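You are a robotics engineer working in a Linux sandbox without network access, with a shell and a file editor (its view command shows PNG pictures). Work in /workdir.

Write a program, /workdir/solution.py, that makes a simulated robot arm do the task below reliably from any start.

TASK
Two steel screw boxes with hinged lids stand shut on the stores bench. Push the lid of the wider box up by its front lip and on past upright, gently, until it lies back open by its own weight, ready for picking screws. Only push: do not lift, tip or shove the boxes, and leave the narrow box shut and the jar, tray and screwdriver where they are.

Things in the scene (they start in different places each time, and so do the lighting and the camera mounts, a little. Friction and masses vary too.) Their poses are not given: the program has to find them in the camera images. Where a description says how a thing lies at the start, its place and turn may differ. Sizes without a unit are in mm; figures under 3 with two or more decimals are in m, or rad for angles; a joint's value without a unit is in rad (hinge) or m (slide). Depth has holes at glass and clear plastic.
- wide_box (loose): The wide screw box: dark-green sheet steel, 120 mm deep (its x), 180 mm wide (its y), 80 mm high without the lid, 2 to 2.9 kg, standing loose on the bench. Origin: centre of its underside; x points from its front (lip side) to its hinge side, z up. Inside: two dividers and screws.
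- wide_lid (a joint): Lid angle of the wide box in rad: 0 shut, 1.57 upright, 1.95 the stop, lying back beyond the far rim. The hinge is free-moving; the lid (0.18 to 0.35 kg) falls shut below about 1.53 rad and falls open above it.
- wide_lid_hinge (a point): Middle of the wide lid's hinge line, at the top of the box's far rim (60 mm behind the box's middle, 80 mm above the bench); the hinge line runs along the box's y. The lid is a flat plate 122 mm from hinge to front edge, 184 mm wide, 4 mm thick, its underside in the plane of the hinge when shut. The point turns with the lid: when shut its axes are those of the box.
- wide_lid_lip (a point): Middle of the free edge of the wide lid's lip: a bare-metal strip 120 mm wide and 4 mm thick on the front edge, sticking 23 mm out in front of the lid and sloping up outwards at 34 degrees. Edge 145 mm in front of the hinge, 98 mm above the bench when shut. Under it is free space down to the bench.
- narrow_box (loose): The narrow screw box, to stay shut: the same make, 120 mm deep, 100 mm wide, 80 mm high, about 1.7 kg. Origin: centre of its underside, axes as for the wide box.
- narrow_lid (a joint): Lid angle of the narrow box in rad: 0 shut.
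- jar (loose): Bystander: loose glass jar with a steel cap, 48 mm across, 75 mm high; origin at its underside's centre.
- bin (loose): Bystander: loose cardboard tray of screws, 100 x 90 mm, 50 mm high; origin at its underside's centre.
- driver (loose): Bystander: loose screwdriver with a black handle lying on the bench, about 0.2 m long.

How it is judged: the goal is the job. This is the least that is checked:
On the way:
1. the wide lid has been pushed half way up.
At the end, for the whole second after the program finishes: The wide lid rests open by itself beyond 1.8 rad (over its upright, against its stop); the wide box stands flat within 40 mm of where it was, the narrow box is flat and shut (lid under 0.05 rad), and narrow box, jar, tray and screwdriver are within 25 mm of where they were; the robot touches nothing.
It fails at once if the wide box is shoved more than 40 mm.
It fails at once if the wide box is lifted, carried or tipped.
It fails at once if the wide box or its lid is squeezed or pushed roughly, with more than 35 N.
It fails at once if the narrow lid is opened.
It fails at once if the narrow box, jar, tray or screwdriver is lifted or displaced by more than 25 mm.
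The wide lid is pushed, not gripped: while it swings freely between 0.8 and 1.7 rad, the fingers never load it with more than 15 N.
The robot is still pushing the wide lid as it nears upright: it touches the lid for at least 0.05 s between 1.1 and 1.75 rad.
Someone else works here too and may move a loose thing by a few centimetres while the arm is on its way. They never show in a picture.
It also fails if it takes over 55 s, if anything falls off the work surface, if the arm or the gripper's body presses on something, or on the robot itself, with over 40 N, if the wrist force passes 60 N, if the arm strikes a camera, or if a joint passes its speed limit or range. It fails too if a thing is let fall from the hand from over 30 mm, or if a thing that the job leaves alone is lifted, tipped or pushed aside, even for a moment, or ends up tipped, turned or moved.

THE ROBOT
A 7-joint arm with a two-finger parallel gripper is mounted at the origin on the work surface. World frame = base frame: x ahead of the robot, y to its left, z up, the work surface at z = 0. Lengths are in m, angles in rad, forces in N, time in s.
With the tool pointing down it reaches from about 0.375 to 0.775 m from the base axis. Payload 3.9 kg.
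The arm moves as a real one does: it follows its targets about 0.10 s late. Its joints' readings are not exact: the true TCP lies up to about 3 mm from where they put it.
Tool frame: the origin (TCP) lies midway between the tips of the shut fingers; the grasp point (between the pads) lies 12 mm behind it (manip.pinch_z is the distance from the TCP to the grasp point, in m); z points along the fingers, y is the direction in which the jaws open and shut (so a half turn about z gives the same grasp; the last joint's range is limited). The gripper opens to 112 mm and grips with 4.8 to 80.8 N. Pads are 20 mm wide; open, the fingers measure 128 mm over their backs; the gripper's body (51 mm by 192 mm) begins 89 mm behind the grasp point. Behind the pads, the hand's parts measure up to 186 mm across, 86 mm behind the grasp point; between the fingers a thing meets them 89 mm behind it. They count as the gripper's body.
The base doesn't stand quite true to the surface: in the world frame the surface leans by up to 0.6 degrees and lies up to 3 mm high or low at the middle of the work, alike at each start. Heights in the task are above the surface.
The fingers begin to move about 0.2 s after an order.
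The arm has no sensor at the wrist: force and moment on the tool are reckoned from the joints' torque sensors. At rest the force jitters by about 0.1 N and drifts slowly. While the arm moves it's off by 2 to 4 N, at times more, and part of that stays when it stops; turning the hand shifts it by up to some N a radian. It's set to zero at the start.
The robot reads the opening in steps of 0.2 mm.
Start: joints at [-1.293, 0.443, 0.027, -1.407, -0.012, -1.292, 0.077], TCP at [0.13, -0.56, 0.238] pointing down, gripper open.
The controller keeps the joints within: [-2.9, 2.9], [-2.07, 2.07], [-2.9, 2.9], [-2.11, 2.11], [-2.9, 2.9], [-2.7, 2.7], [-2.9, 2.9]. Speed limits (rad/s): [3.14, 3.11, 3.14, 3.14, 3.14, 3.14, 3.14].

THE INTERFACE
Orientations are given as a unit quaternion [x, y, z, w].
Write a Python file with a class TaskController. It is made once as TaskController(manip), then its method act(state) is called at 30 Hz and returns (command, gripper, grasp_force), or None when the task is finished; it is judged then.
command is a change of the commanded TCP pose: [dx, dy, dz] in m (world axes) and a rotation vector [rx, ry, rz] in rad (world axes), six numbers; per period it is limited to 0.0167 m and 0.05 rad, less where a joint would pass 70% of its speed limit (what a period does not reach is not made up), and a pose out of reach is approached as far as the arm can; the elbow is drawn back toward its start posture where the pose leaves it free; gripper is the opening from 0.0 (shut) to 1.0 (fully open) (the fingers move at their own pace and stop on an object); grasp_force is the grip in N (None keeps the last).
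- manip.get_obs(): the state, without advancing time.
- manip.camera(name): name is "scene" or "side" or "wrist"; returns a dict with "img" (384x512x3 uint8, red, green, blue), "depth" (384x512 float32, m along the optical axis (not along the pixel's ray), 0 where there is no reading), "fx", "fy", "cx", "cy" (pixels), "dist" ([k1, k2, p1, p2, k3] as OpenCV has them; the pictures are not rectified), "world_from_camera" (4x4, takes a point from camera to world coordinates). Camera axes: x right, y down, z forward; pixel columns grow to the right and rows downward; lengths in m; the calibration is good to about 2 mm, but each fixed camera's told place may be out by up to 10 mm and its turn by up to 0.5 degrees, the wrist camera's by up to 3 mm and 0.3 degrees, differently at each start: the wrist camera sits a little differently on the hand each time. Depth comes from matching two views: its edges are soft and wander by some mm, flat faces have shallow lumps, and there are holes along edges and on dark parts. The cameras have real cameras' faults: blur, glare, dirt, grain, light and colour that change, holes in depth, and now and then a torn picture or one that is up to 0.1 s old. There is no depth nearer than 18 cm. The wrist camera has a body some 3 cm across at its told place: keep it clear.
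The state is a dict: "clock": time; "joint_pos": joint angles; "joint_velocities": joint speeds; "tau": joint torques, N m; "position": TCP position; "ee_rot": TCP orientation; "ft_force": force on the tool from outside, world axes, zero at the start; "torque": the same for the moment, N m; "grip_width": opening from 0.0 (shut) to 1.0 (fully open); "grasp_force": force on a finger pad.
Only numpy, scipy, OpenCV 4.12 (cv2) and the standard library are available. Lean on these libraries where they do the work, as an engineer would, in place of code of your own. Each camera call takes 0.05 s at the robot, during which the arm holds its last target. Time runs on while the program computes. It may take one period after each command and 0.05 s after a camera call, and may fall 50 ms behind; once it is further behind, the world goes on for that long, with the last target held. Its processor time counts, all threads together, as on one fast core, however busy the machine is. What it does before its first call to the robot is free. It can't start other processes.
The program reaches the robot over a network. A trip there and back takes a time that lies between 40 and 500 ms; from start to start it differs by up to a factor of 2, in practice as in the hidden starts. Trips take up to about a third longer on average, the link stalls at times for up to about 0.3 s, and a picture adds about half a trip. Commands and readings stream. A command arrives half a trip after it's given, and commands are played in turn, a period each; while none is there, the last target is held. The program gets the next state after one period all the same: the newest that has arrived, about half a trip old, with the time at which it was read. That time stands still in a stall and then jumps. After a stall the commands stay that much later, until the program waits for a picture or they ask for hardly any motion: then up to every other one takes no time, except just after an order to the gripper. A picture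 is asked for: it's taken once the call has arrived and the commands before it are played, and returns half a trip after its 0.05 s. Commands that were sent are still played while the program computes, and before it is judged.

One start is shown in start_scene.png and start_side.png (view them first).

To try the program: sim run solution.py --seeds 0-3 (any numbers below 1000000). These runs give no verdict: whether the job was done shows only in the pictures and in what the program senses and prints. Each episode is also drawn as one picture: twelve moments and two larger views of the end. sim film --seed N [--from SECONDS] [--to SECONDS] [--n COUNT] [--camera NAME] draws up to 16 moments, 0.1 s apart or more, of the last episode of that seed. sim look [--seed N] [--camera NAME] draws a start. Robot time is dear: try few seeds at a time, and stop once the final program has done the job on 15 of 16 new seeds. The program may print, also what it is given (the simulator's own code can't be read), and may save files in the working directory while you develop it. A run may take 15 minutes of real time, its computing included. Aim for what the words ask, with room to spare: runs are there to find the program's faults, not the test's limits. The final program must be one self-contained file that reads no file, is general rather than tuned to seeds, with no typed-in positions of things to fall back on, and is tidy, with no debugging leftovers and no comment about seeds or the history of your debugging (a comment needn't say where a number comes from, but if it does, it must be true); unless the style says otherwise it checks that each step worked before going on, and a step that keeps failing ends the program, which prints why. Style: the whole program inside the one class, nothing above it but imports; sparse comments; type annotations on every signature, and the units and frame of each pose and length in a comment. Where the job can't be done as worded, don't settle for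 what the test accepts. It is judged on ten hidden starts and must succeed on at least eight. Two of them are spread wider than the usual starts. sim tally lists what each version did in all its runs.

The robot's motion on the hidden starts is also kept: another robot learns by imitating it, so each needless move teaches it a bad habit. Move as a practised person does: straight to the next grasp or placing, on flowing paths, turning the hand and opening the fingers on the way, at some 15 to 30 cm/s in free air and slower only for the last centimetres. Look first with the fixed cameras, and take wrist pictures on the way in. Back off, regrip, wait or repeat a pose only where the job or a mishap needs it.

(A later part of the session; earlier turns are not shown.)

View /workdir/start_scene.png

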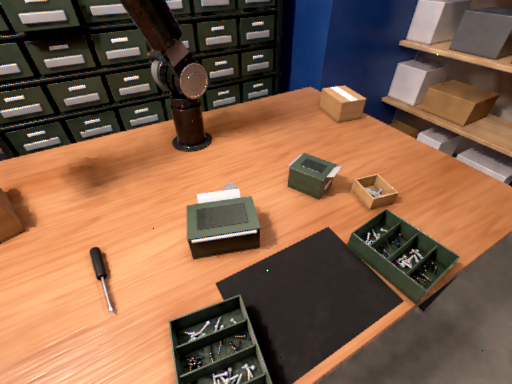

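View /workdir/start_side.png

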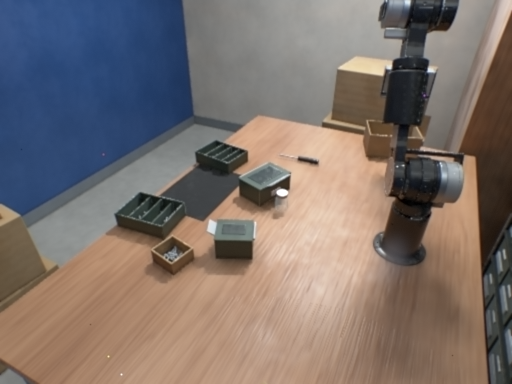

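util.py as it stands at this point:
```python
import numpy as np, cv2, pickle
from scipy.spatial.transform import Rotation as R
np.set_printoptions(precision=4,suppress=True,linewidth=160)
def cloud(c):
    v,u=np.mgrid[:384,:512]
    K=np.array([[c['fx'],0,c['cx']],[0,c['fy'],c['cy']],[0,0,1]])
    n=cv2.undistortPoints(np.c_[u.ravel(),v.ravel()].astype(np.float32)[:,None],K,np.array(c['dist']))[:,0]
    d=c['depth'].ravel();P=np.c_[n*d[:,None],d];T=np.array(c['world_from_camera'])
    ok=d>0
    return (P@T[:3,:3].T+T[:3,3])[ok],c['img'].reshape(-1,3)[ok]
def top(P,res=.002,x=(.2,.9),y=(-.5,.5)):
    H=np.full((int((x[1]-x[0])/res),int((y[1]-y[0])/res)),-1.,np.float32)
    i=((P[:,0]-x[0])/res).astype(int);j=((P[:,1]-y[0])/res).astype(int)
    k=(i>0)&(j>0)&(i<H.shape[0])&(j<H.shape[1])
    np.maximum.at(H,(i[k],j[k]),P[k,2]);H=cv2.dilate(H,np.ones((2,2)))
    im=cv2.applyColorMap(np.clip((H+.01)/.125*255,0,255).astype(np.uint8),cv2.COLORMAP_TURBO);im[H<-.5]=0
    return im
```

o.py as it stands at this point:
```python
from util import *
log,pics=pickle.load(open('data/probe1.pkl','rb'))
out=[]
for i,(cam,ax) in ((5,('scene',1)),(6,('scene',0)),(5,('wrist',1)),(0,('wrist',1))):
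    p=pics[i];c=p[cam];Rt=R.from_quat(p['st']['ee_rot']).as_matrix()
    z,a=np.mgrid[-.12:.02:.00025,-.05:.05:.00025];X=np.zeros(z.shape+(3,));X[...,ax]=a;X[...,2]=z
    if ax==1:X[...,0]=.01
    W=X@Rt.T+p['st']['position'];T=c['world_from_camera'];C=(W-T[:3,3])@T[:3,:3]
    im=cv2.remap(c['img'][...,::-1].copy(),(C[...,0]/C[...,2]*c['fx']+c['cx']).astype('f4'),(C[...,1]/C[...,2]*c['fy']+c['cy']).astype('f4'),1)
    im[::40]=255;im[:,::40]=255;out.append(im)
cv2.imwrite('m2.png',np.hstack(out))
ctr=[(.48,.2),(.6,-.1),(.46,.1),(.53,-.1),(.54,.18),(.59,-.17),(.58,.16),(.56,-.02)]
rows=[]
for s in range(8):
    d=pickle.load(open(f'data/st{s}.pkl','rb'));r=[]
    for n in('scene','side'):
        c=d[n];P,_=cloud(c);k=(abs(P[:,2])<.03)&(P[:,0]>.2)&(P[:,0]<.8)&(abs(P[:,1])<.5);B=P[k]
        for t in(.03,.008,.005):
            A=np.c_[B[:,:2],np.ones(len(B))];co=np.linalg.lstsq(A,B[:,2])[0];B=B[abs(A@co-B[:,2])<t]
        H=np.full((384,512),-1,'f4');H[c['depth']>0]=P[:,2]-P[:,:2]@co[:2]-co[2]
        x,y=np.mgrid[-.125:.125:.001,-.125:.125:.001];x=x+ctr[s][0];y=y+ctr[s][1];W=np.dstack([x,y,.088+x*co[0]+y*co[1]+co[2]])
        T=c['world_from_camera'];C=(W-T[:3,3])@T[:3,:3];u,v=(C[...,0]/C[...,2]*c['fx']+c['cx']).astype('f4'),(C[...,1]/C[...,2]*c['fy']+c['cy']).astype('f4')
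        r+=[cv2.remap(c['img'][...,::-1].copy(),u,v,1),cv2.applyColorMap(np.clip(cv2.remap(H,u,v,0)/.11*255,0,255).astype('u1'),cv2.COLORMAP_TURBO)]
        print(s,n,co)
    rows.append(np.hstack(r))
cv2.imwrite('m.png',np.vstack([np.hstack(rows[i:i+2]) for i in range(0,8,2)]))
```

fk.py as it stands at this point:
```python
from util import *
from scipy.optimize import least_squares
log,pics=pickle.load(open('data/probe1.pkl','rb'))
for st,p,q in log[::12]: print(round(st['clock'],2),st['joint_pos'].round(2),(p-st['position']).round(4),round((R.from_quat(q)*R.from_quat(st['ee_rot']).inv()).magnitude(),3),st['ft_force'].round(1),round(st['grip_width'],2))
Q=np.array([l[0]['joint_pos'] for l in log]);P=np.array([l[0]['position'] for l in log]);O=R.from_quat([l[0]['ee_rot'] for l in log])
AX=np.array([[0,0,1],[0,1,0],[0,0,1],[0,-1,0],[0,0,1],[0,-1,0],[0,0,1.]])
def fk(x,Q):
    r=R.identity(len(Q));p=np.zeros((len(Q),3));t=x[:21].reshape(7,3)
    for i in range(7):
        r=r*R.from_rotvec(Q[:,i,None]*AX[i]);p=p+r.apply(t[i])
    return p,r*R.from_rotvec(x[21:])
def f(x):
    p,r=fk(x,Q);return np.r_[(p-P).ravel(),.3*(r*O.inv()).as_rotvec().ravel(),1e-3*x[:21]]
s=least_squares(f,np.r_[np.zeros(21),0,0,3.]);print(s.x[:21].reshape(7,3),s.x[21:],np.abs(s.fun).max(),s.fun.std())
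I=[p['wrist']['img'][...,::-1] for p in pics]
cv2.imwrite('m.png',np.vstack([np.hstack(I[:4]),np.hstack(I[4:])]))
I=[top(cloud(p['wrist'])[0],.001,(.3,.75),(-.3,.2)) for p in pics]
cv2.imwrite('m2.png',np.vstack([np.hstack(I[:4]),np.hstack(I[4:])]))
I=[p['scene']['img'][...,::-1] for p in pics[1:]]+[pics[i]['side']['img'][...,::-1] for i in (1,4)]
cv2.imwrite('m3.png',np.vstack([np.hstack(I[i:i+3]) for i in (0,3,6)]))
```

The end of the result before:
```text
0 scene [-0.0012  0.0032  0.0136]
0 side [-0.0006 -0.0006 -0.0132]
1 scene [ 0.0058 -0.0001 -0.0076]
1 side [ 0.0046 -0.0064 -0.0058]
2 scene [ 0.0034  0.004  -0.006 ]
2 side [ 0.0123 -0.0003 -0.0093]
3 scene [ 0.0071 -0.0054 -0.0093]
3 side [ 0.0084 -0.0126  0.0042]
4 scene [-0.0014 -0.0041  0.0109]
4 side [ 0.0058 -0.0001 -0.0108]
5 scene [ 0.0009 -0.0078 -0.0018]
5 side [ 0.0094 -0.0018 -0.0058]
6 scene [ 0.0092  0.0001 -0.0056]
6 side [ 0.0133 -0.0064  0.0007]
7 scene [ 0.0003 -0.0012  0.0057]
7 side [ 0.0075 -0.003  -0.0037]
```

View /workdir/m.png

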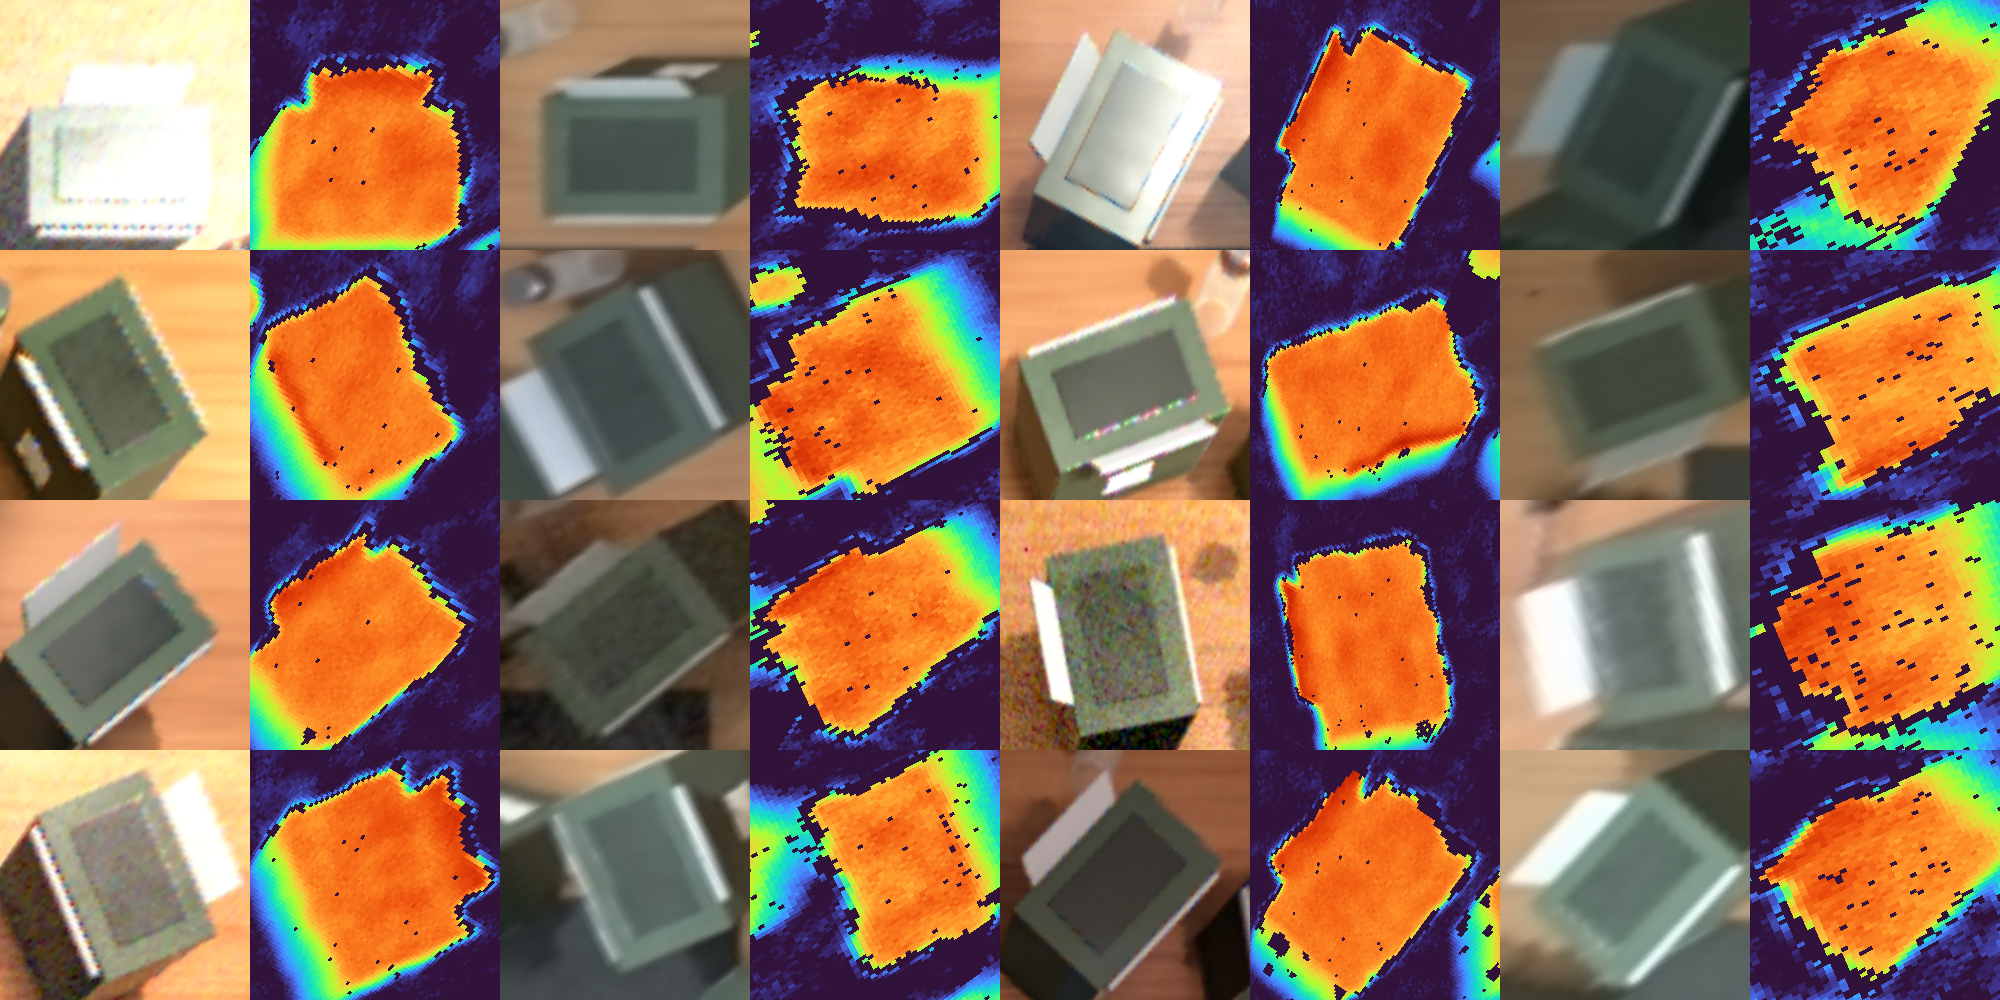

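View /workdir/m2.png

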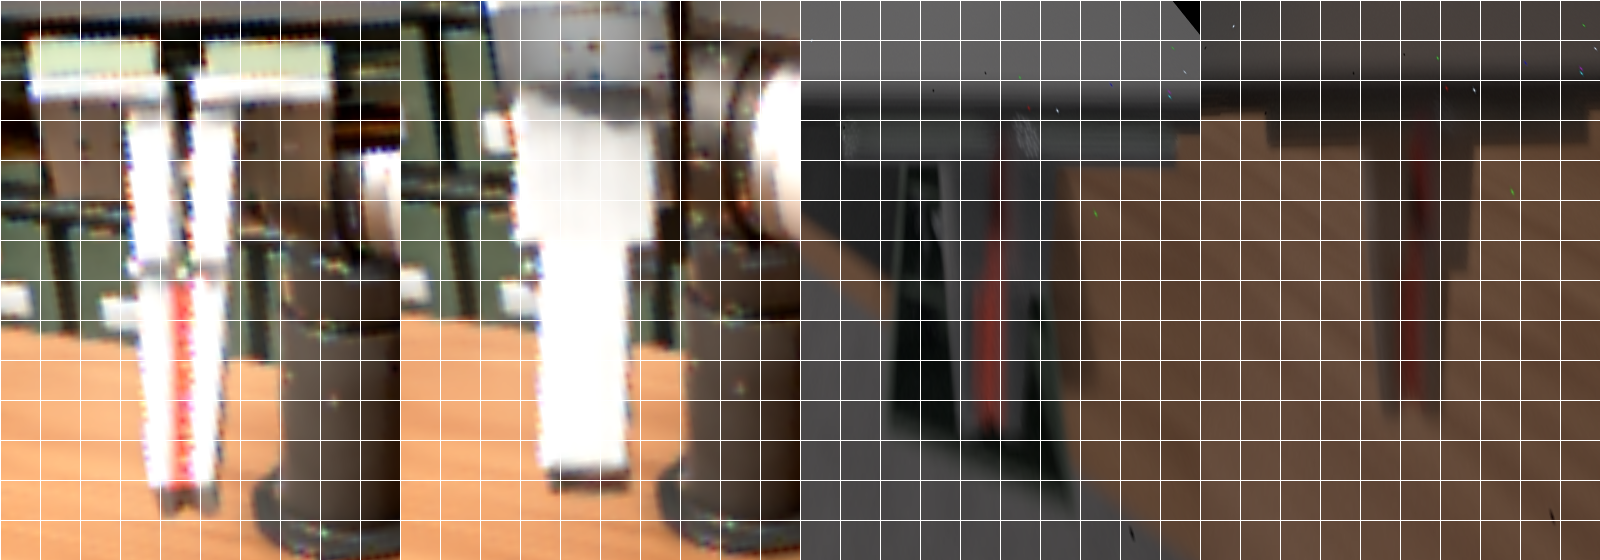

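```bash
cd /workdir; cat > solution.py <<'E'
from itertools import product
from types import SimpleNamespace
from typing import Any, Generator, Optional

import cv2
import numpy as np
from scipy.ndimage import convolve1d
from scipy.optimize import minimize
from scipy.spatial.transform import Rotation


class TaskController:
    """Slips the shut, leaning fingers under the wide lid's lip and pushes it round the hinge.

    Lengths are in m and angles in rad throughout.
    box:  [x, y, z, yaw] of the wide box, world frame.
    pose: [x, y, z, lean_x, lean_y, heading] of the TCP, world frame: the hand points down with
          its x (camera side) along the heading, and is then turned by the rotation vector lean.
    Box frame: origin at the centre of the underside, x from lip to hinge, z up.
    """

    PERIOD = 1 / 30  # s
    ATTEMPTS = 4
    LAST_START = 42.0  # s, latest start of an attempt

    # m, box frame
    BOX_LOW = np.array([-0.0605, -0.091, 0.0], np.float32)
    BOX_HIGH = np.array([0.061, 0.091, 0.0845], np.float32)
    HINGE = np.array([0.060, 0.0, 0.080])
    LIP_ROOT_X, LIP_EDGE_X, LIP_HALF_WIDTH = -0.062, -0.085, 0.060
    LIP_SLOPE = 0.675  # rise over run
    LOOK_Z, GATE_Z = 0.155, 0.120  # TCP heights: wrist picture, start of the straight way in
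    PUSH_RADII = (0.132, 0.135)  # m, hinge to fingertip at the start and end of the push
    PUSH_END = 1.73  # rad, fingertip about the hinge
    OPEN_ANGLE = 1.8  # rad, lid

    SHOULDER = np.array([0.0, 0.0, 0.277])  # m, world frame
    HAND_LENGTH = 0.351  # m, wrist centre to TCP
    EASY_REACH = (0.47, 0.79)  # m, shoulder to wrist centre
    EASY_TWIST = 2.45  # rad, last joint

    # m, box frame: the grid on which the room beside the neighbours is mapped
    MAP_CELL, MAP_HALF, MAP_LAYER, MAP_TOP = 0.003, 0.300, 0.005, 0.160
    MIN_ROOM = 0.003  # m, hand to neighbours

    FREE_SPEED, ENTRY_SPEED, PUSH_SPEED, TOUCH_SPEED = 0.28, 0.14, 0.15, 0.055  # m/s
    TURN_SPEED = 1.2  # rad/s
    FORCE_LIMIT = 11.0  # N

    def __init__(self, manip: Any) -> None:
        cv2.setNumThreads(1)
        self.manip = manip
        self.hooks = self._list_hooks()
        self.templates = self._lid_templates()
        self.rays: dict[str, np.ndarray] = {}
        self.state: dict = {}
        self.pose = np.zeros(6)  # commanded pose
        self.steps = self._job()

    def act(self, state: dict) -> Optional[tuple[np.ndarray, float, float]]:
        self.state = state
        command = next(self.steps, None)
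        return None if command is None else (command, 0.0, 10.0)

    # ---------------------------------------------------------------- the job

    def _job(self) -> Generator[np.ndarray, None, None]:
        self.pose = self._measured_pose()
        box, why = None, ""
        for _ in range(self.ATTEMPTS):
            if self.state["clock"] > self.LAST_START:
                break
            if why:
                print(f"Trying again: {why}.")
            views = [self._view("scene"), self._view("side")]
            seen = self._locate(views, None)
            box = box if seen is None else seen
            if box is None:
                why = "the fixed cameras show no shut wide box"
                continue
            neighbours = np.vstack([self._neighbours(view, box) for view in views])
            box, hook, why = yield from self._approach(box, neighbours)
            if why:
                continue
            why = yield from self._push(box, hook)
            if why:
                continue
            for name in ("wrist", "scene", "side"):
                angle = self._lid_angle(self._view(name), box)
                if angle > self.OPEN_ANGLE:
                    print(f"Done: the wide lid lies open at {angle:.2f} rad.")
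                    return
            why = "the lid is not seen open after the push"
        print(f"Stopped: {why}.")

    def _approach(
        self, box: np.ndarray, neighbours: np.ndarray
    ) -> Generator[np.ndarray, None, tuple[np.ndarray, int, str]]:
        """Comes up to the lip and looks again. Returns the box, the hook and any failure."""
        hook, _ = self._choose_hook(box, neighbours, False)
        for _ in range(3):
            yield from self._travel(self._entry_pose(box, hook, self.LOOK_Z))
            for _ in range(3):
                view = self._view("wrist")
                seen = self._locate([view], box)
                if seen is not None:
                    break
            else:
                return box, hook, "the wrist camera shows no shut wide box"
            box = seen
            neighbours = np.vstack([self._neighbours(view, box), self._unseen(view, box, neighbours)])
            yield from self._catch_up()
            hook, room = self._choose_hook(box, neighbours, True)
            if room < self.MIN_ROOM:
                return box, hook, "there is no room for the fingers at the lip"
            change = self._entry_pose(box, hook, self.LOOK_Z) - self.pose
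            if np.linalg.norm(change[:3]) < 0.09 and abs(change[5]) < 0.9:
                return box, hook, ""
        return box, hook, "the wrist pictures do not agree on a way in"

    def _push(self, box: np.ndarray, hook: int) -> Generator[np.ndarray, None, str]:
        """Goes in, up, over and away in one stroke. Returns any failure."""
        path = self._timed(*self._stroke(box, hook), 0.35)
        rest_force = np.array(self.state["ft_force"])
        strikes = 0
        for i, pose in enumerate(path):
            yield self._command(pose)
            force = np.linalg.norm(self.state["ft_force"] - rest_force)
            off_path = np.linalg.norm(path[: i + 1, :3] - self.state["position"], axis=1).min()  # m
            strikes = strikes + 1 if force > self.FORCE_LIMIT or off_path > 0.015 else 0
            if strikes >= 2:
                # Retracing the stroke also lets a raised lid down softly.
                for back in path[i::-1]:
                    yield self._command(back)
                return f"the push was blocked ({force:.0f} N, {1000 * off_path:.0f} mm off its path)"
        return ""

    # ---------------------------------------------------------------- motion

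    @staticmethod
    def _rotation(pose: np.ndarray) -> Rotation:
        return Rotation.from_rotvec([pose[3], pose[4], 0.0]) * Rotation.from_euler("xz", [np.pi, pose[5]])

    @staticmethod
    def _turned(vectors: np.ndarray, yaw: float) -> np.ndarray:
        c, s = np.cos(yaw), np.sin(yaw)
        return vectors @ np.array([[c, s, 0], [-s, c, 0], [0, 0, 1]], vectors.dtype)

    @staticmethod
    def _wrapped(angle: np.ndarray) -> np.ndarray:
        return (angle + np.pi) % (2 * np.pi) - np.pi

    def _to_world(self, points: np.ndarray, box: np.ndarray) -> np.ndarray:
        return self._turned(points, box[3]) + box[:3]

    def _to_box(self, points: np.ndarray, box: np.ndarray) -> np.ndarray:
        return self._turned(points - box[:3], -box[3])

    def _measured_pose(self) -> np.ndarray:
        hand = Rotation.from_quat(self.state["ee_rot"])
        lean = Rotation.align_vectors([hand.apply([0, 0, 1])], [[0, 0, -1]])[0]
        ahead = (lean.inv() * hand).apply([1, 0, 0])
        heading = self.pose[5] + self._wrapped(np.arctan2(ahead[1], ahead[0]) - self.pose[5])
        return np.r_[self.state["position"], lean.as_rotvec()[:2], heading]

    def _command(self, pose: np.ndarray) -> np.ndarray:
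        turn = self._rotation(pose) * self._rotation(self.pose).inv()
        command = np.r_[pose[:3] - self.pose[:3], turn.as_rotvec()]
        self.pose = pose
        return command

    def _catch_up(self) -> Generator[np.ndarray, None, None]:
        """If the arm has lost part of a move, goes on from where it really is."""
        self.state = self.manip.get_obs()
        error = self._measured_pose() - self.pose
        if np.linalg.norm(error[:3]) > 0.006 or np.linalg.norm(error[3:]) > 0.05:
            until = self.state["clock"] + 0.3
            while self.state["clock"] < until:
                yield np.zeros(6)
            self.pose = self._measured_pose()

    def _timed(self, poses: np.ndarray, speeds: np.ndarray, blend: float) -> np.ndarray:
        """One pose per period, at each leg's speed (m/s), with corners rounded over blend (s)."""
        legs = np.diff(poses, axis=0)
        spans = np.maximum(np.linalg.norm(legs[:, :3], axis=1) / speeds,
                           np.linalg.norm(legs[:, 3:], axis=1) / self.TURN_SPEED)
        knots = np.r_[0.0, np.cumsum(spans)]
        half = round(blend / 2 / self.PERIOD)
        times = np.arange(1 - half, np.ceil(knots[-1] / self.PERIOD) + half + 1) * self.PERIOD
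        path = np.column_stack([np.interp(times, knots, column) for column in poses.T])
        window = np.hanning(2 * half + 3)
        return convolve1d(path, window / window.sum(), axis=0, mode="nearest")

    def _travel(self, goal: np.ndarray) -> Generator[np.ndarray, None, None]:
        """Moves to a pose above the things, bowing outward only if the base is in the way."""
        middle = (self.pose + goal) / 2
        least = min(0.45, (np.hypot(*self.pose[:2]) + np.hypot(*goal[:2])) / 2)  # m from the base axis
        bow = np.zeros(6)
        bow[:2] = middle[:2] * max(least / np.hypot(*middle[:2]) - 1, 0.0)
        bow[2] = abs(goal[2] - self.pose[2]) / 4
        share = np.linspace(0, 1, 30)[:, None]
        poses = self.pose + share * (goal - self.pose) + 4 * share * (1 - share) * bow
        for pose in self._timed(poses, np.full(29, self.FREE_SPEED), 0.65):
            yield self._command(pose)

    # ---------------------------------------------------------------- planning

    @staticmethod
    def _finger_gap(points: np.ndarray) -> np.ndarray:
        """Least distance (m) from each set of points (m, tool frame) to the shut, tapered fingers."""
        x, y, z = np.moveaxis(points, -1, 0)
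        beyond = np.stack([np.abs(x) - 0.010, np.abs(y) - 0.0075 + 0.08 * z, z])
        return np.linalg.norm(np.maximum(beyond, 0), axis=0).min(axis=-1)

    def _list_hooks(self) -> SimpleNamespace:
        """The ways to get under the lip, from its front round to either end (m, rad, box frame)."""
        rim = [(self.LIP_EDGE_X, y) for y in np.linspace(-1, 1, 81) * self.LIP_HALF_WIDTH]
        rim += product(np.linspace(self.LIP_EDGE_X, self.LIP_ROOT_X, 16),
                       (-self.LIP_HALF_WIDTH, self.LIP_HALF_WIDTH))
        lip = np.array([(x, y, self.HINGE[2] + (self.LIP_ROOT_X - x) * self.LIP_SLOPE) for x, y in rim])
        # m, tool frame: half sizes of the fingers and the gripper's body at each z
        sections = [(0.010, 0.0075 - 0.08 * z, z) for z in np.linspace(0, -0.05, 6)]
        sections += [(0.016, 0.013, -0.055), (0.016, 0.013, -0.075), (0.026, 0.045, -0.097), (0.026, 0.096, -0.098)]
        hand = np.array([(i * x, j * y, z) for x, y, z in sections for i in (-1, 1) for j in (-1, 0, 1)])
        shifts = np.arange(0, 0.032, 0.001)[:, None]
        rows = []
        for heading, tilt, y in product(np.radians(np.arange(-90, 91, 10)), np.radians([28, 33, 38, 43, 48]),
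                                        (-0.045, -0.04, -0.03, -0.015, 0.0, 0.015, 0.03, 0.04, 0.045)):
            ahead = np.array([np.cos(heading), np.sin(heading), 0.0])
            axes = self._rotation(np.r_[0, 0, 0, tilt * ahead[1], -tilt * ahead[0], heading]).as_matrix()
            nose = axes @ [0.010, 0.0075 * np.sign(heading), 0.0]  # TCP to the tip's leading corner
            rising = [self.HINGE[0] - self.PUSH_RADII[0], y, 0.060] - nose + shifts * [0, 0, 1]
            first = np.argmax(self._finger_gap((lip - rising[:, None]) @ axes) < 0.001)
            if first < 2:
                continue
            under = rising[first - 2]
            backing = under - shifts * ahead
            gaps = self._finger_gap((lip - backing[:, None]) @ axes)
            entry = backing[np.argmax(gaps >= min(0.010, gaps.max()))]
            swept = [under, *(entry - back * axes[:, 2] for back in (0.0, 0.015, 0.03, 0.045))]
            cost = (4 * (tilt - 0.66) ** 2 + 0.35 * (y / 0.045) ** 2 + 0.1 * abs(heading)
                    + 25 * max(0.075 - under[2] - nose[2], 0.0))
            rows.append((heading, tilt, axes[:, 2], nose, under, entry,
                         np.vstack([hand @ axes.T + tcp for tcp in swept]), cost))
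        names = ("heading", "tilt", "axis", "nose", "under", "entry", "swept", "cost")
        hooks = SimpleNamespace(**{name: np.array(column) for name, column in zip(names, zip(*rows))})
        hooks.cells = self._map_cells(hooks.swept)
        return hooks

    def _map_cells(self, points: np.ndarray) -> tuple[np.ndarray, np.ndarray, np.ndarray]:
        """Layer, row and column of points (m, box frame)."""
        cells = ((points[..., :2] + self.MAP_HALF) / self.MAP_CELL).astype(int)
        layer = (np.clip(points[..., 2], 0, self.MAP_TOP) / self.MAP_LAYER).astype(int)
        return layer, cells[..., 0], cells[..., 1]

    def _room(self, box: np.ndarray, neighbours: np.ndarray) -> np.ndarray:
        """Each hook's least level distance (m) to the neighbours (m, world frame), taken as solid below."""
        points = self._to_box(neighbours, box) + [0, 0, 0.006]
        layer, row, column = self._map_cells(points[np.abs(points[:, :2]).max(axis=1) < self.MAP_HALF])
        size = round(2 * self.MAP_HALF / self.MAP_CELL) + 1
        top = np.full((size, size), -1)
        np.maximum.at(top, (row, column), layer)
        free = np.array([cv2.distanceTransform((top < k).astype(np.uint8), cv2.DIST_L2, 5)
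                         for k in range(round(self.MAP_TOP / self.MAP_LAYER) + 1)])
        return np.minimum(free[self.hooks.cells].min(axis=1) - 1, size) * self.MAP_CELL

    def _choose_hook(self, box: np.ndarray, neighbours: np.ndarray, near: bool) -> tuple[int, float]:
        """The best hook for room, reach and a short move, and its room (m)."""
        hooks = self.hooks
        room = self._room(box, neighbours)
        cost = hooks.cost + 4 * np.clip(1 - room / 0.03, 0, None) ** 2 + 20 * (room < self.MIN_ROOM)
        for angle in (0.0, 0.8, self.PUSH_END):
            tcp = hooks.under + self.PUSH_RADII[1] * np.array([1 - np.cos(angle), 0, np.sin(angle)])
            wrist = self._to_world(tcp - self.HAND_LENGTH * hooks.axis, box)  # m, world frame
            reach = np.linalg.norm(wrist - self.SHOULDER, axis=1)
            bearing = np.arctan2(wrist[:, 1], wrist[:, 0])
            twist = self._wrapped(hooks.heading + box[3] - bearing)
            cost += ((reach - np.clip(reach, *self.EASY_REACH)) / 0.025) ** 2
            cost += (np.maximum(np.abs(twist) - self.EASY_TWIST, 0) / 0.15) ** 2
        turn = np.abs(bearing + twist - self.pose[5]) + np.abs(hooks.tilt - np.hypot(*self.pose[3:5]))
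        way = np.linalg.norm(self._to_world(hooks.entry, box) - self.pose[:3], axis=1)
        best = int(np.argmin(cost + (1.0 if near else 0.25) * turn + way))
        return best, float(room[best])

    def _entry_pose(self, box: np.ndarray, hook: int, height: float) -> np.ndarray:
        """The pose on the hook's way in at which the TCP is at a height (m, box frame)."""
        entry, axis, tilt = self.hooks.entry[hook], self.hooks.axis[hook], self.hooks.tilt[hook]
        tcp = self._to_world(entry + axis * (height - entry[2]) / axis[2], box)
        bearing = np.arctan2(tcp[1], tcp[0])
        heading = bearing + self._wrapped(self.hooks.heading[hook] + box[3] - bearing)
        return np.r_[tcp, tilt * np.sin(heading), -tilt * np.cos(heading), heading]

    def _stroke(self, box: np.ndarray, hook: int) -> tuple[np.ndarray, np.ndarray]:
        """The poses of the push, and the speed (m/s) of each leg between them."""
        entry, under, nose = self.hooks.entry[hook], self.hooks.under[hook], self.hooks.nose[hook]
        # TCP (m, box frame) and the speed toward it
        legs = [(entry - 0.025 * self.hooks.axis[hook], self.ENTRY_SPEED),
                (entry, 1.4 * self.TOUCH_SPEED), (under, self.TOUCH_SPEED)]
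        for angle in np.linspace(0.04, self.PUSH_END, 40):
            radius = np.interp(angle, (0.6, 1.4), self.PUSH_RADII)
            y = (under[1] + nose[1]) * np.interp(angle, (0.1, 0.9), (1.0, 0.85))
            tip = self.HINGE + [-radius * np.cos(angle), y, radius * np.sin(angle)]
            speed = np.interp(angle, (0.08, 0.35, 1.2, 1.55),
                              (self.TOUCH_SPEED, self.PUSH_SPEED, self.PUSH_SPEED, self.TOUCH_SPEED))
            legs.append((tip - nose, speed))
        legs.append((legs[-1][0] + [-0.035, 0.0, 0.045], self.ENTRY_SPEED))
        gate = self._entry_pose(box, hook, self.GATE_Z)
        poses = [self.pose, gate] + [np.r_[self._to_world(tcp, box), gate[3:]] for tcp, _ in legs]
        return np.array(poses), np.array([self.ENTRY_SPEED] + [speed for _, speed in legs])

    # ---------------------------------------------------------------- seeing

    def _view(self, name: str) -> SimpleNamespace:
        """A depth picture as points (m, world frame) and their heights (m) above the bench."""
        shot = self.manip.camera(name)
        step = 2 if name == "wrist" else 1
        depth = np.ascontiguousarray(shot["depth"][::step, ::step])
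        lens = np.array([[shot["fx"], 0, shot["cx"]], [0, shot["fy"], shot["cy"]], [0, 0, step]]) / step
        distortion = np.asarray(shot["dist"], float)
        if name not in self.rays:
            pixels = np.dstack(np.indices(depth.shape, np.float32)[::-1]).reshape(-1, 1, 2)
            self.rays[name] = cv2.convertPointsToHomogeneous(cv2.undistortPoints(pixels, lens, distortion))[:, 0]
        mount = np.asarray(shot["world_from_camera"], np.float32)
        rays = self.rays[name] @ mount[:3, :3].T
        points = mount[:3, 3] + rays * depth.reshape(-1, 1)
        valid = depth.ravel() > 0

        bench = points[::7][valid[::7]]
        bench = bench[(np.abs(bench[:, 2]) < 0.03) & (np.hypot(bench[:, 0], bench[:, 1]) < 0.9)]
        plane = np.zeros(3)  # bench z = plane . [x, y, 1], m, world frame
        for tolerance in (0.010, 0.005, 0.003, 0.003):
            if len(bench) > 200:
                terms = np.c_[bench[:, :2], np.ones(len(bench))]
                plane = np.linalg.lstsq(terms, bench[:, 2], rcond=None)[0]
                bench = bench[np.abs(terms @ plane - bench[:, 2]) < tolerance]
        height = points[:, 2] - points[:, :2] @ plane[:2] - plane[2]

        # Soft edges smear points along the rays: trust only those where the depth runs on evenly.
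        spread = cv2.morphologyEx(depth, cv2.MORPH_GRADIENT, cv2.getStructuringElement(cv2.MORPH_CROSS, (3, 3)))
        solid = valid & (spread < 7 * depth / lens[0, 0]).ravel()
        return SimpleNamespace(shape=depth.shape, lens=lens, distortion=distortion, mount=mount, rays=rays,
                               points=points, plane=plane, height=height, valid=valid, solid=solid,
                               weight=0.4 if name == "side" else 1.0,
                               noise=0.006 if name == "wrist" else 0.012)  # m

    @staticmethod
    def _height_behind(view: SimpleNamespace, points: np.ndarray) -> np.ndarray:
        """Height (m) of what is seen in the direction of each point (m, world frame); inf if nothing."""
        local = (points - view.mount[:3, 3]) @ view.mount[:3, :3]
        flat = local[:, :2] / np.maximum(local[:, 2:], 0.01)
        squared = np.minimum((flat ** 2).sum(axis=1, keepdims=True), 1.5)
        flat *= 1 + view.distortion[0] * squared + view.distortion[1] * squared ** 2
        u, v = np.rint(flat * np.diag(view.lens)[:2] + view.lens[:2, 2]).astype(int).T
        inside = (u >= 0) & (u < view.shape[1]) & (v >= 0) & (v < view.shape[0])
        pixel = np.where(inside, v * view.shape[1] + u, 0)
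        return np.where(inside & view.valid[pixel], view.height[pixel], np.inf)

    @staticmethod
    def _lid_templates() -> list[tuple[float, np.ndarray]]:
        """The wide lid from above with a free border, in cells of 0.006 m, at each yaw."""
        x, y = np.mgrid[-23:24, -23:24] * 0.006
        templates = []
        for yaw in np.radians(np.arange(0, 180, 7.5)):
            along, across = x * np.cos(yaw) + y * np.sin(yaw), y * np.cos(yaw) - x * np.sin(yaw)
            outside = np.maximum(np.abs(along) - 0.064, np.abs(across) - 0.092)
            templates.append((yaw, ((outside < 0) - 0.7 * (np.abs(outside - 0.014) < 0.01)).astype(np.float32)))
        return templates

    def _search(self, views: list[SimpleNamespace], prior: Optional[np.ndarray]) -> np.ndarray:
        """Rough [x, y, yaw] (m, rad, world frame) of the wide lid, up to a half turn."""
        low, high = ((0.1, -0.7), (0.95, 0.7)) if prior is None else (prior[:2] - 0.24, prior[:2] + 0.24)
        x, y = np.mgrid[low[0]:high[0]:0.006, low[1]:high[1]:0.006]
        cells = np.c_[x.ravel(), y.ravel()]
        evidence = np.zeros(x.size, np.float32)
        for view in views:
            level = cells @ view.plane[:2] + view.plane[2] + self.BOX_HIGH[2]
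            above = self._height_behind(view, np.c_[cells, level]) - self.BOX_HIGH[2]
            evidence += view.weight * (1.0 * (np.abs(above) < 0.01) - (above < -0.01))
        scores = np.array([cv2.filter2D(evidence.reshape(x.shape), -1, kernel, borderType=cv2.BORDER_CONSTANT)
                           for _, kernel in self.templates])
        k, i, j = np.unravel_index(scores.argmax(), scores.shape)
        return np.array([x[i, j], y[i, j], self.templates[k][0]])

    def _cast(self, place: np.ndarray, eye: np.ndarray, rays: np.ndarray) -> np.ndarray:
        """Heights (m) at which rays meet a shut wide box at [x, y, yaw] (world frame); nan for a miss."""
        eye = self._to_box(eye, np.array([place[0], place[1], 0.0, place[2]])).astype(np.float32)
        rays = np.ascontiguousarray(self._turned(rays, -place[2]).T)
        with np.errstate(divide="ignore", invalid="ignore"):
            low, high = (self.BOX_LOW - eye)[:, None] / rays, (self.BOX_HIGH - eye)[:, None] / rays
            body = np.minimum(low, high).max(axis=0)
            body[body > np.maximum(low, high).min(axis=0)] = np.nan
            lip = ((self.BOX_HIGH[2] - eye[2] + self.LIP_SLOPE * (self.LIP_ROOT_X - eye[0]))
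                   / (rays[2] + self.LIP_SLOPE * rays[0]))
            x, y = eye[:2, None] + lip * rays[:2]
        lip[(x < self.LIP_EDGE_X) | (x > self.BOX_LOW[0]) | (np.abs(y) > self.LIP_HALF_WIDTH)] = np.nan
        return eye[2] + np.fmin(body, lip) * rays[2]

    def _fit(self, view: SimpleNamespace, rough: np.ndarray) -> list[SimpleNamespace]:
        """Fits the box to the depth picture with the lip on either side."""
        chosen = np.flatnonzero(view.valid & (view.height < 0.115))
        floor = view.plane @ [rough[0], rough[1], 1.0]
        eye = view.mount[:3, 3] - [0, 0, floor]  # m, world x and y, z above the bench
        rays = view.rays[chosen]
        centre = np.r_[rough[:2], 0.06] - eye
        chosen = chosen[centre @ centre - (rays @ centre) ** 2 / np.einsum("ij,ij->i", rays, rays) < 0.135 ** 2]
        if len(chosen) < 500:
            return []
        chosen = np.random.default_rng(0).permutation(chosen)[:6000]
        rays, height = view.rays[chosen], view.height[chosen].astype(np.float32)
        unexplained = np.clip((height - 0.01) / 0.04, 0, 1)

        def misfit(place: np.ndarray) -> float:
            error = ((self._cast(place, eye, rays) - height) / view.noise) ** 2
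            return float(np.where(np.isnan(error), unexplained, error / (error + 0.5)).mean())

        fits = []
        for flip in (0.0, np.pi):
            start = rough + [0, 0, flip]
            simplex = start + np.vstack([np.zeros(3), np.diag([0.01, 0.01, 0.08])])
            best = minimize(misfit, start, method="Nelder-Mead",
                            options={"initial_simplex": simplex, "xatol": 1e-3, "fatol": 2e-4, "maxfev": 90})
            error = height - self._cast(best.x, eye, rays)
            error = error[np.isfinite(error)]
            match = np.count_nonzero(np.abs(error) < view.noise) / max(len(error), 500)
            fits.append(SimpleNamespace(box=np.r_[best.x[:2], floor, best.x[2]], misfit=best.fun,
                                        match=match, weight=view.weight))
        return fits

    def _locate(self, views: list[SimpleNamespace], prior: Optional[np.ndarray]) -> Optional[np.ndarray]:
        """The shut wide box, or None if no view bears it out."""
        rough = self._search(views, prior)
        pairs = [self._fit(view, rough) for view in views]
        pairs = [pair for pair in pairs if any(fit.match > 0.75 for fit in pair)]
        if not pairs:
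            return None
        side = np.argmin(np.sum([[fit.weight * fit.misfit for fit in pair] for pair in pairs], axis=0))
        return np.average([pair[side].box for pair in pairs], axis=0, weights=[pair[side].weight for pair in pairs])

    def _apart(self, points: np.ndarray, box: np.ndarray, margin: float) -> np.ndarray:
        """The points (m, world frame) that lie more than a margin (m) outside the wide box's outline."""
        x, y, _ = self._to_box(points, box).T
        body = (np.abs(x) < self.BOX_HIGH[0] + margin) & (np.abs(y) < self.BOX_HIGH[1] + margin)
        lip = (x < 0) & (x > self.LIP_EDGE_X - margin) & (np.abs(y) < self.LIP_HALF_WIDTH + margin)
        return points[~(body | lip)]

    def _neighbours(self, view: SimpleNamespace, box: np.ndarray) -> np.ndarray:
        """Points (m, world frame) on the other things on the bench."""
        keep = view.solid & (view.height > 0.025) & (view.height < 0.125)
        return self._apart(np.c_[view.points[keep, :2], view.height[keep] + box[2]], box, 1.4 * view.noise)

    def _unseen(self, view: SimpleNamespace, box: np.ndarray, points: np.ndarray) -> np.ndarray:
        """The earlier neighbour points (m, world frame) about which this view says nothing."""
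        return self._apart(points[self._height_behind(view, points) > 0.125], box, 0.025)

    def _lid_angle(self, view: SimpleNamespace, box: np.ndarray) -> float:
        """Angle (rad) of the raised wide lid; 0 if none is seen."""
        x, y, z = (self._to_box(view.points[view.valid], box) - self.HINGE).T
        z = view.height[view.valid] - self.HINGE[2]
        on_lid = (np.abs(y) < 0.08) & (z > 0.04) & (np.hypot(x, z) < 0.115)
        return float(np.median(np.arctan2(z[on_lid], -x[on_lid]))) if on_lid.sum() > 80 else 0.0
E
cat > off.py <<'E'
from util import *
import time,sys
from solution import TaskController as T
class M:
    def camera(s,n): return s.d[n]
m=M();t=time.time();c=T(m);print('init',time.time()-t,len(c.hooks.cost))
def draw(c,box,nb,h):
    im=np.zeros((400,400,3),'u1')
    def px(P): return np.clip((P[:,[1,0]]*1000+200).astype(int),0,399)
    for P,col in((c.hooks.swept[h][c.hooks.swept[h][:,2]<.1],(255,255,255)),):
        q=px(c._to_world(P,box)-box[:3]);im[q[:,1],q[:,0]]=col
    q=px(nb-box[:3]);im[q[:,1],q[:,0]]=cv2.applyColorMap((nb[:,2]/.11*255).clip(0,255).astype('u1'),cv2.COLORMAP_TURBO)[:,0]
    im=cv2.dilate(im,np.ones((2,2)))
    o=np.array([[.06,.092,0],[-.062,.092,0],[-.062,.06,0],[-.085,.06,0],[-.085,-.06,0],[-.062,-.06,0],[-.062,-.092,0],[.06,-.092,0]])
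    cv2.polylines(im,[px(c._to_world(o,box)-box[:3])],1,(0,255,0));return im
if __name__=='__main__':
  I=[]
  for s in range(12):
    m.d=pickle.load(open(f'data/st{s}.pkl','rb'));c.state=m.d['st'];c.pose=c._measured_pose();c.rays={}
    t0=time.time();V=[c._view('scene'),c._view('side')];t1=time.time();b=c._locate(V,None);t2=time.time()
    r=c._search(V,None);print(s,r,b)
    for v in V: print('    ',[(f.box.round(3),round(f.misfit,3),round(f.match,2)) for f in c._fit(v,r)])
    t3=time.time();nb=np.vstack([c._neighbours(v,b) for v in V]);h,room=c._choose_hook(b,nb,False)
    print('    ',np.degrees([c.hooks.heading[h],c.hooks.tilt[h]]),c.hooks.under[h],c.hooks.entry[h],room,np.round([t1-t0,t2-t1,time.time()-t3],3));I.append(draw(c,b,nb,h))
  cv2.imwrite('m.png',np.vstack([np.hstack(I[i:i+4]) for i in(0,4,8)]))
  for p in pickle.load(open('data/probe1.pkl','rb'))[1]:
    m.d=p;t0=time.time();v=c._view('wrist');r=c._search([v],np.array([.53,-.1]));print([(f.box,round(f.misfit,3),round(f.match,2)) for f in c._fit(v,r)],time.time()-t0)
E
OMP_NUM_THREADS=1 python3 off.py | sed 's/np.float64//g;s/array//g'
```

View /workdir/m.png

```text
init 0.16798949241638184 509
0 [0.52  0.194 0.   ] [0.516  0.1999 0.0054 0.0135]
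     [(([0.516, 0.2  , 0.013, 0.01 ]), (0.058), (0.96)), (([0.516, 0.2  , 0.013, 3.156]), (0.096), (0.96))]
     [(([ 0.517,  0.199, -0.014,  0.021]), (0.082), (0.94)), (([ 0.514,  0.199, -0.014,  3.114]), (0.117), (0.89))]
     [-50.  43.] [-0.0824  0.0008  0.0602] [-0.0921  0.0123  0.0602] 0.1469069868326187 [0.046 0.088 0.014]
1 [ 0.61   -0.1     1.1781] [ 0.6086 -0.0946 -0.0039  1.0849]
     [(([ 0.609, -0.094, -0.004,  1.091]), (0.056), (0.98)), (([ 0.606, -0.1  , -0.004,  4.249]), (0.112), (0.93))]
     [(([ 0.606, -0.096, -0.003,  1.069]), (0.18), (0.96)), (([ 0.606, -0.097, -0.003,  4.223]), (0.21), (0.95))]
     [-20.  38.] [-0.082  -0.0044  0.0678] [-0.0923 -0.0006  0.0678] 0.1755860596895218 [0.043 0.093 0.013]
2 [0.472  0.086  2.0944] [ 0.4681  0.09   -0.0043  2.0752]
     [(([ 0.463,  0.09 , -0.004,  2.072]), (0.083), (0.96)), (([ 0.463,  0.09 , -0.004,  5.222]), (0.13), (0.87))]
     [(([ 0.48 ,  0.09 , -0.004,  2.082]), (0.201), (0.95)), (([ 0.479,  0.088, -0.004,  5.214]), (0.239), (0.96))]
     [-30.  43.] [-0.0821 -0.0028  0.0682] [-0.0925  0.0032  0.0682] 0.03059069812297821 [0.038 0.094 0.013]
3 [ 0.544  -0.1     0.2618] [ 0.5353 -0.0994 -0.0012  3.4781]
     [(([ 0.535, -0.1  , -0.005,  0.331]), (0.117), (0.86)), (([ 0.535, -0.1  , -0.005,  3.483]), (0.064), (0.97))]
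     [(([ 0.543, -0.096,  0.009,  0.4  ]), (0.158), (0.94)), (([ 0.536, -0.098,  0.009,  3.466]), (0.139), (0.96))]
     [30. 43.] [-0.0821  0.0028  0.0682] [-0.0925 -0.0032  0.0682] 0.0989534929394722 [0.04  0.1   0.013]
4 [0.556  0.164  0.6545] [0.553  0.1716 0.004  0.6663]
     [(([0.551, 0.172, 0.009, 0.663]), (0.048), (0.96)), (([0.547, 0.169, 0.009, 3.835]), (0.09), (0.91))]
     [(([ 0.557,  0.169, -0.009,  0.676]), (0.132), (0.95)), (([ 0.551,  0.165, -0.009,  3.756]), (0.161), (0.94))]
     [40. 43.] [-0.0824 -0.014   0.0652] [-0.0924 -0.0223  0.0652] 0.0515906997025013 [0.039 0.095 0.013]
5 [ 0.604  -0.178   1.8326] [ 0.5962 -0.1694 -0.0004  1.7678]
     [(([ 0.596, -0.171, -0.   ,  1.76 ]), (0.048), (0.98)), (([ 0.597, -0.176, -0.   ,  4.926]), (0.115), (0.84))]
     [(([ 0.597, -0.165, -0.001,  1.787]), (0.159), (0.96)), (([ 0.597, -0.164, -0.001,  4.937]), (0.192), (0.96))]
     [-30.  43.] [-0.0821 -0.0028  0.0682] [-0.0925  0.0032  0.0682] 0.11095349490642548 [0.04  0.1   0.013]
6 [0.574  0.164  1.9635] [0.5759 0.166  0.0013 5.1186]
     [(([ 0.575,  0.164, -0.001,  1.986]), (0.1), (0.98)), (([ 0.575,  0.164, -0.001,  5.129]), (0.055), (0.98))]
     [(([0.575, 0.17 , 0.007, 1.958]), (0.224), (0.83)), (([0.577, 0.171, 0.007, 5.092]), (0.182), (0.92))]
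     [-10.  38.] [-0.0811 -0.006   0.0688] [-0.0919 -0.0041  0.0688] 0.2183070182800293 [0.037 0.09  0.013]
7 [ 0.568  -0.028   0.7854] [ 0.5664 -0.0227  0.004   0.7984]
     [(([ 0.565, -0.022,  0.006,  0.804]), (0.07), (0.96)), (([ 0.562, -0.026,  0.006,  3.98 ]), (0.119), (0.93))]
     [(([ 0.57 , -0.023, -0.   ,  0.785]), (0.157), (0.95)), (([ 0.57 , -0.023, -0.   ,  3.93 ]), (0.19), (0.94))]
     [10. 38.] [-0.0811  0.006   0.0688] [-0.0919  0.0041  0.0688] 0.11395349353551865 [0.039 0.097 0.013]
8 [0.568 0.206 0.   ] [ 0.5609  0.2102 -0.0048 -0.07  ]
     [(([ 0.564,  0.214, -0.007, -0.061]), (0.052), (0.98)), (([ 0.564,  0.214, -0.007,  3.081]), (0.092), (0.97))]
     [(([ 0.553,  0.202,  0.   , -0.092]), (0.085), (0.96)), (([0.554, 0.202, 0.   , 3.047]), (0.127), (0.87))]
     [-40.  43.] [-0.0824 -0.001   0.0652] [-0.0924  0.0073  0.0652] 0.19894886016845703 [0.041 0.099 0.014]
9 [ 0.586  -0.07    1.4399] [ 0.5874 -0.0684 -0.0068  4.6563]
     [(([ 0.583, -0.067, -0.003,  1.497]), (0.141), (0.93)), (([ 0.583, -0.072, -0.003,  4.666]), (0.092), (0.96))]
     [(([ 0.598, -0.059, -0.016,  1.469]), (0.29), (0.8)), (([ 0.599, -0.06 , -0.016,  4.632]), (0.264), (0.85))]
     [10. 38.] [-0.0811  0.006   0.0688] [-0.0919  0.0041  0.0688] 0.04559069126844406 [0.042 0.094 0.013]
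10 [0.574  0.17   1.9635] [ 0.5718  0.1713 -0.0025  5.0774]
     [(([ 0.572,  0.171, -0.   ,  1.941]), (0.092), (0.97)), (([ 0.572,  0.171, -0.   ,  5.082]), (0.049), (0.98))]
     [(([ 0.571,  0.172, -0.008,  1.944]), (0.124), (0.85)), (([ 0.571,  0.173, -0.008,  5.067]), (0.076), (0.94))]
     [-10.  38.] [-0.0811 -0.006   0.0688] [-0.0919 -0.0041  0.0688] 0.20149768888950348 [0.042 0.096 0.014]
11 [0.472  0.146  1.4399] [ 0.4684  0.1423 -0.0045  4.6298]
     [(([ 0.462,  0.142, -0.007,  1.485]), (0.109), (0.96)), (([ 0.462,  0.142, -0.007,  4.631]), (0.068), (0.99))]
     [(([0.484, 0.144, 0.002, 1.48 ]), (0.228), (0.87)), (([0.484, 0.143, 0.002, 4.628]), (0.205), (0.95))]
     [10. 38.] [-0.0811  0.006   0.0688] [-0.0919  0.0041  0.0688] 0.1889534890651703 [0.044 0.096 0.012]
[(([ 0.5362, -0.0975,  0.0038,  0.3527]), (0.151), (0.91)), (([ 0.5292, -0.1001,  0.0038,  3.4952]), (0.069), (0.97))] 0.03443503379821777
[(([ 0.5335, -0.1013,  0.0018,  0.3865]), (0.153), (0.88)), (([ 0.5316, -0.1017,  0.0018,  3.4992]), (0.083), (0.95))] 0.031716108322143555
[(([ 0.541 , -0.1032,  0.0018,  0.3479]), (0.16), (0.92)), (([ 0.5326, -0.1075,  0.0018,  3.5068]), (0.099), (0.98))] 0.03151440620422363
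[(([ 0.5504, -0.1032,  0.002 ,  0.5014]), (0.106), (0.9)), (([ 0.5357, -0.1078,  0.002 ,  3.4795]), (0.046), (0.99))] 0.03503084182739258
[(([ 0.5336, -0.1032,  0.0044,  0.3578]), (0.077), (0.91)), (([ 0.5341, -0.1029,  0.0044,  3.4995]), (0.057), (0.96))] 0.034398794174194336
[] 0.018001317977905273
[(([ 0.5627, -0.1807,  0.0039,  3.064 ]), (0.034), (0.0)), (([ 0.596 , -0.214 ,  0.0039,  6.1523]), (0.034), (0.0))] 0.024598121643066406
[(([ 0.5441, -0.1009,  0.0021,  0.377 ]), (0.137), (0.8)), (([ 0.5382, -0.103 ,  0.0021,  3.4962]), (0.04), (0.99))] 0.03341197967529297
```

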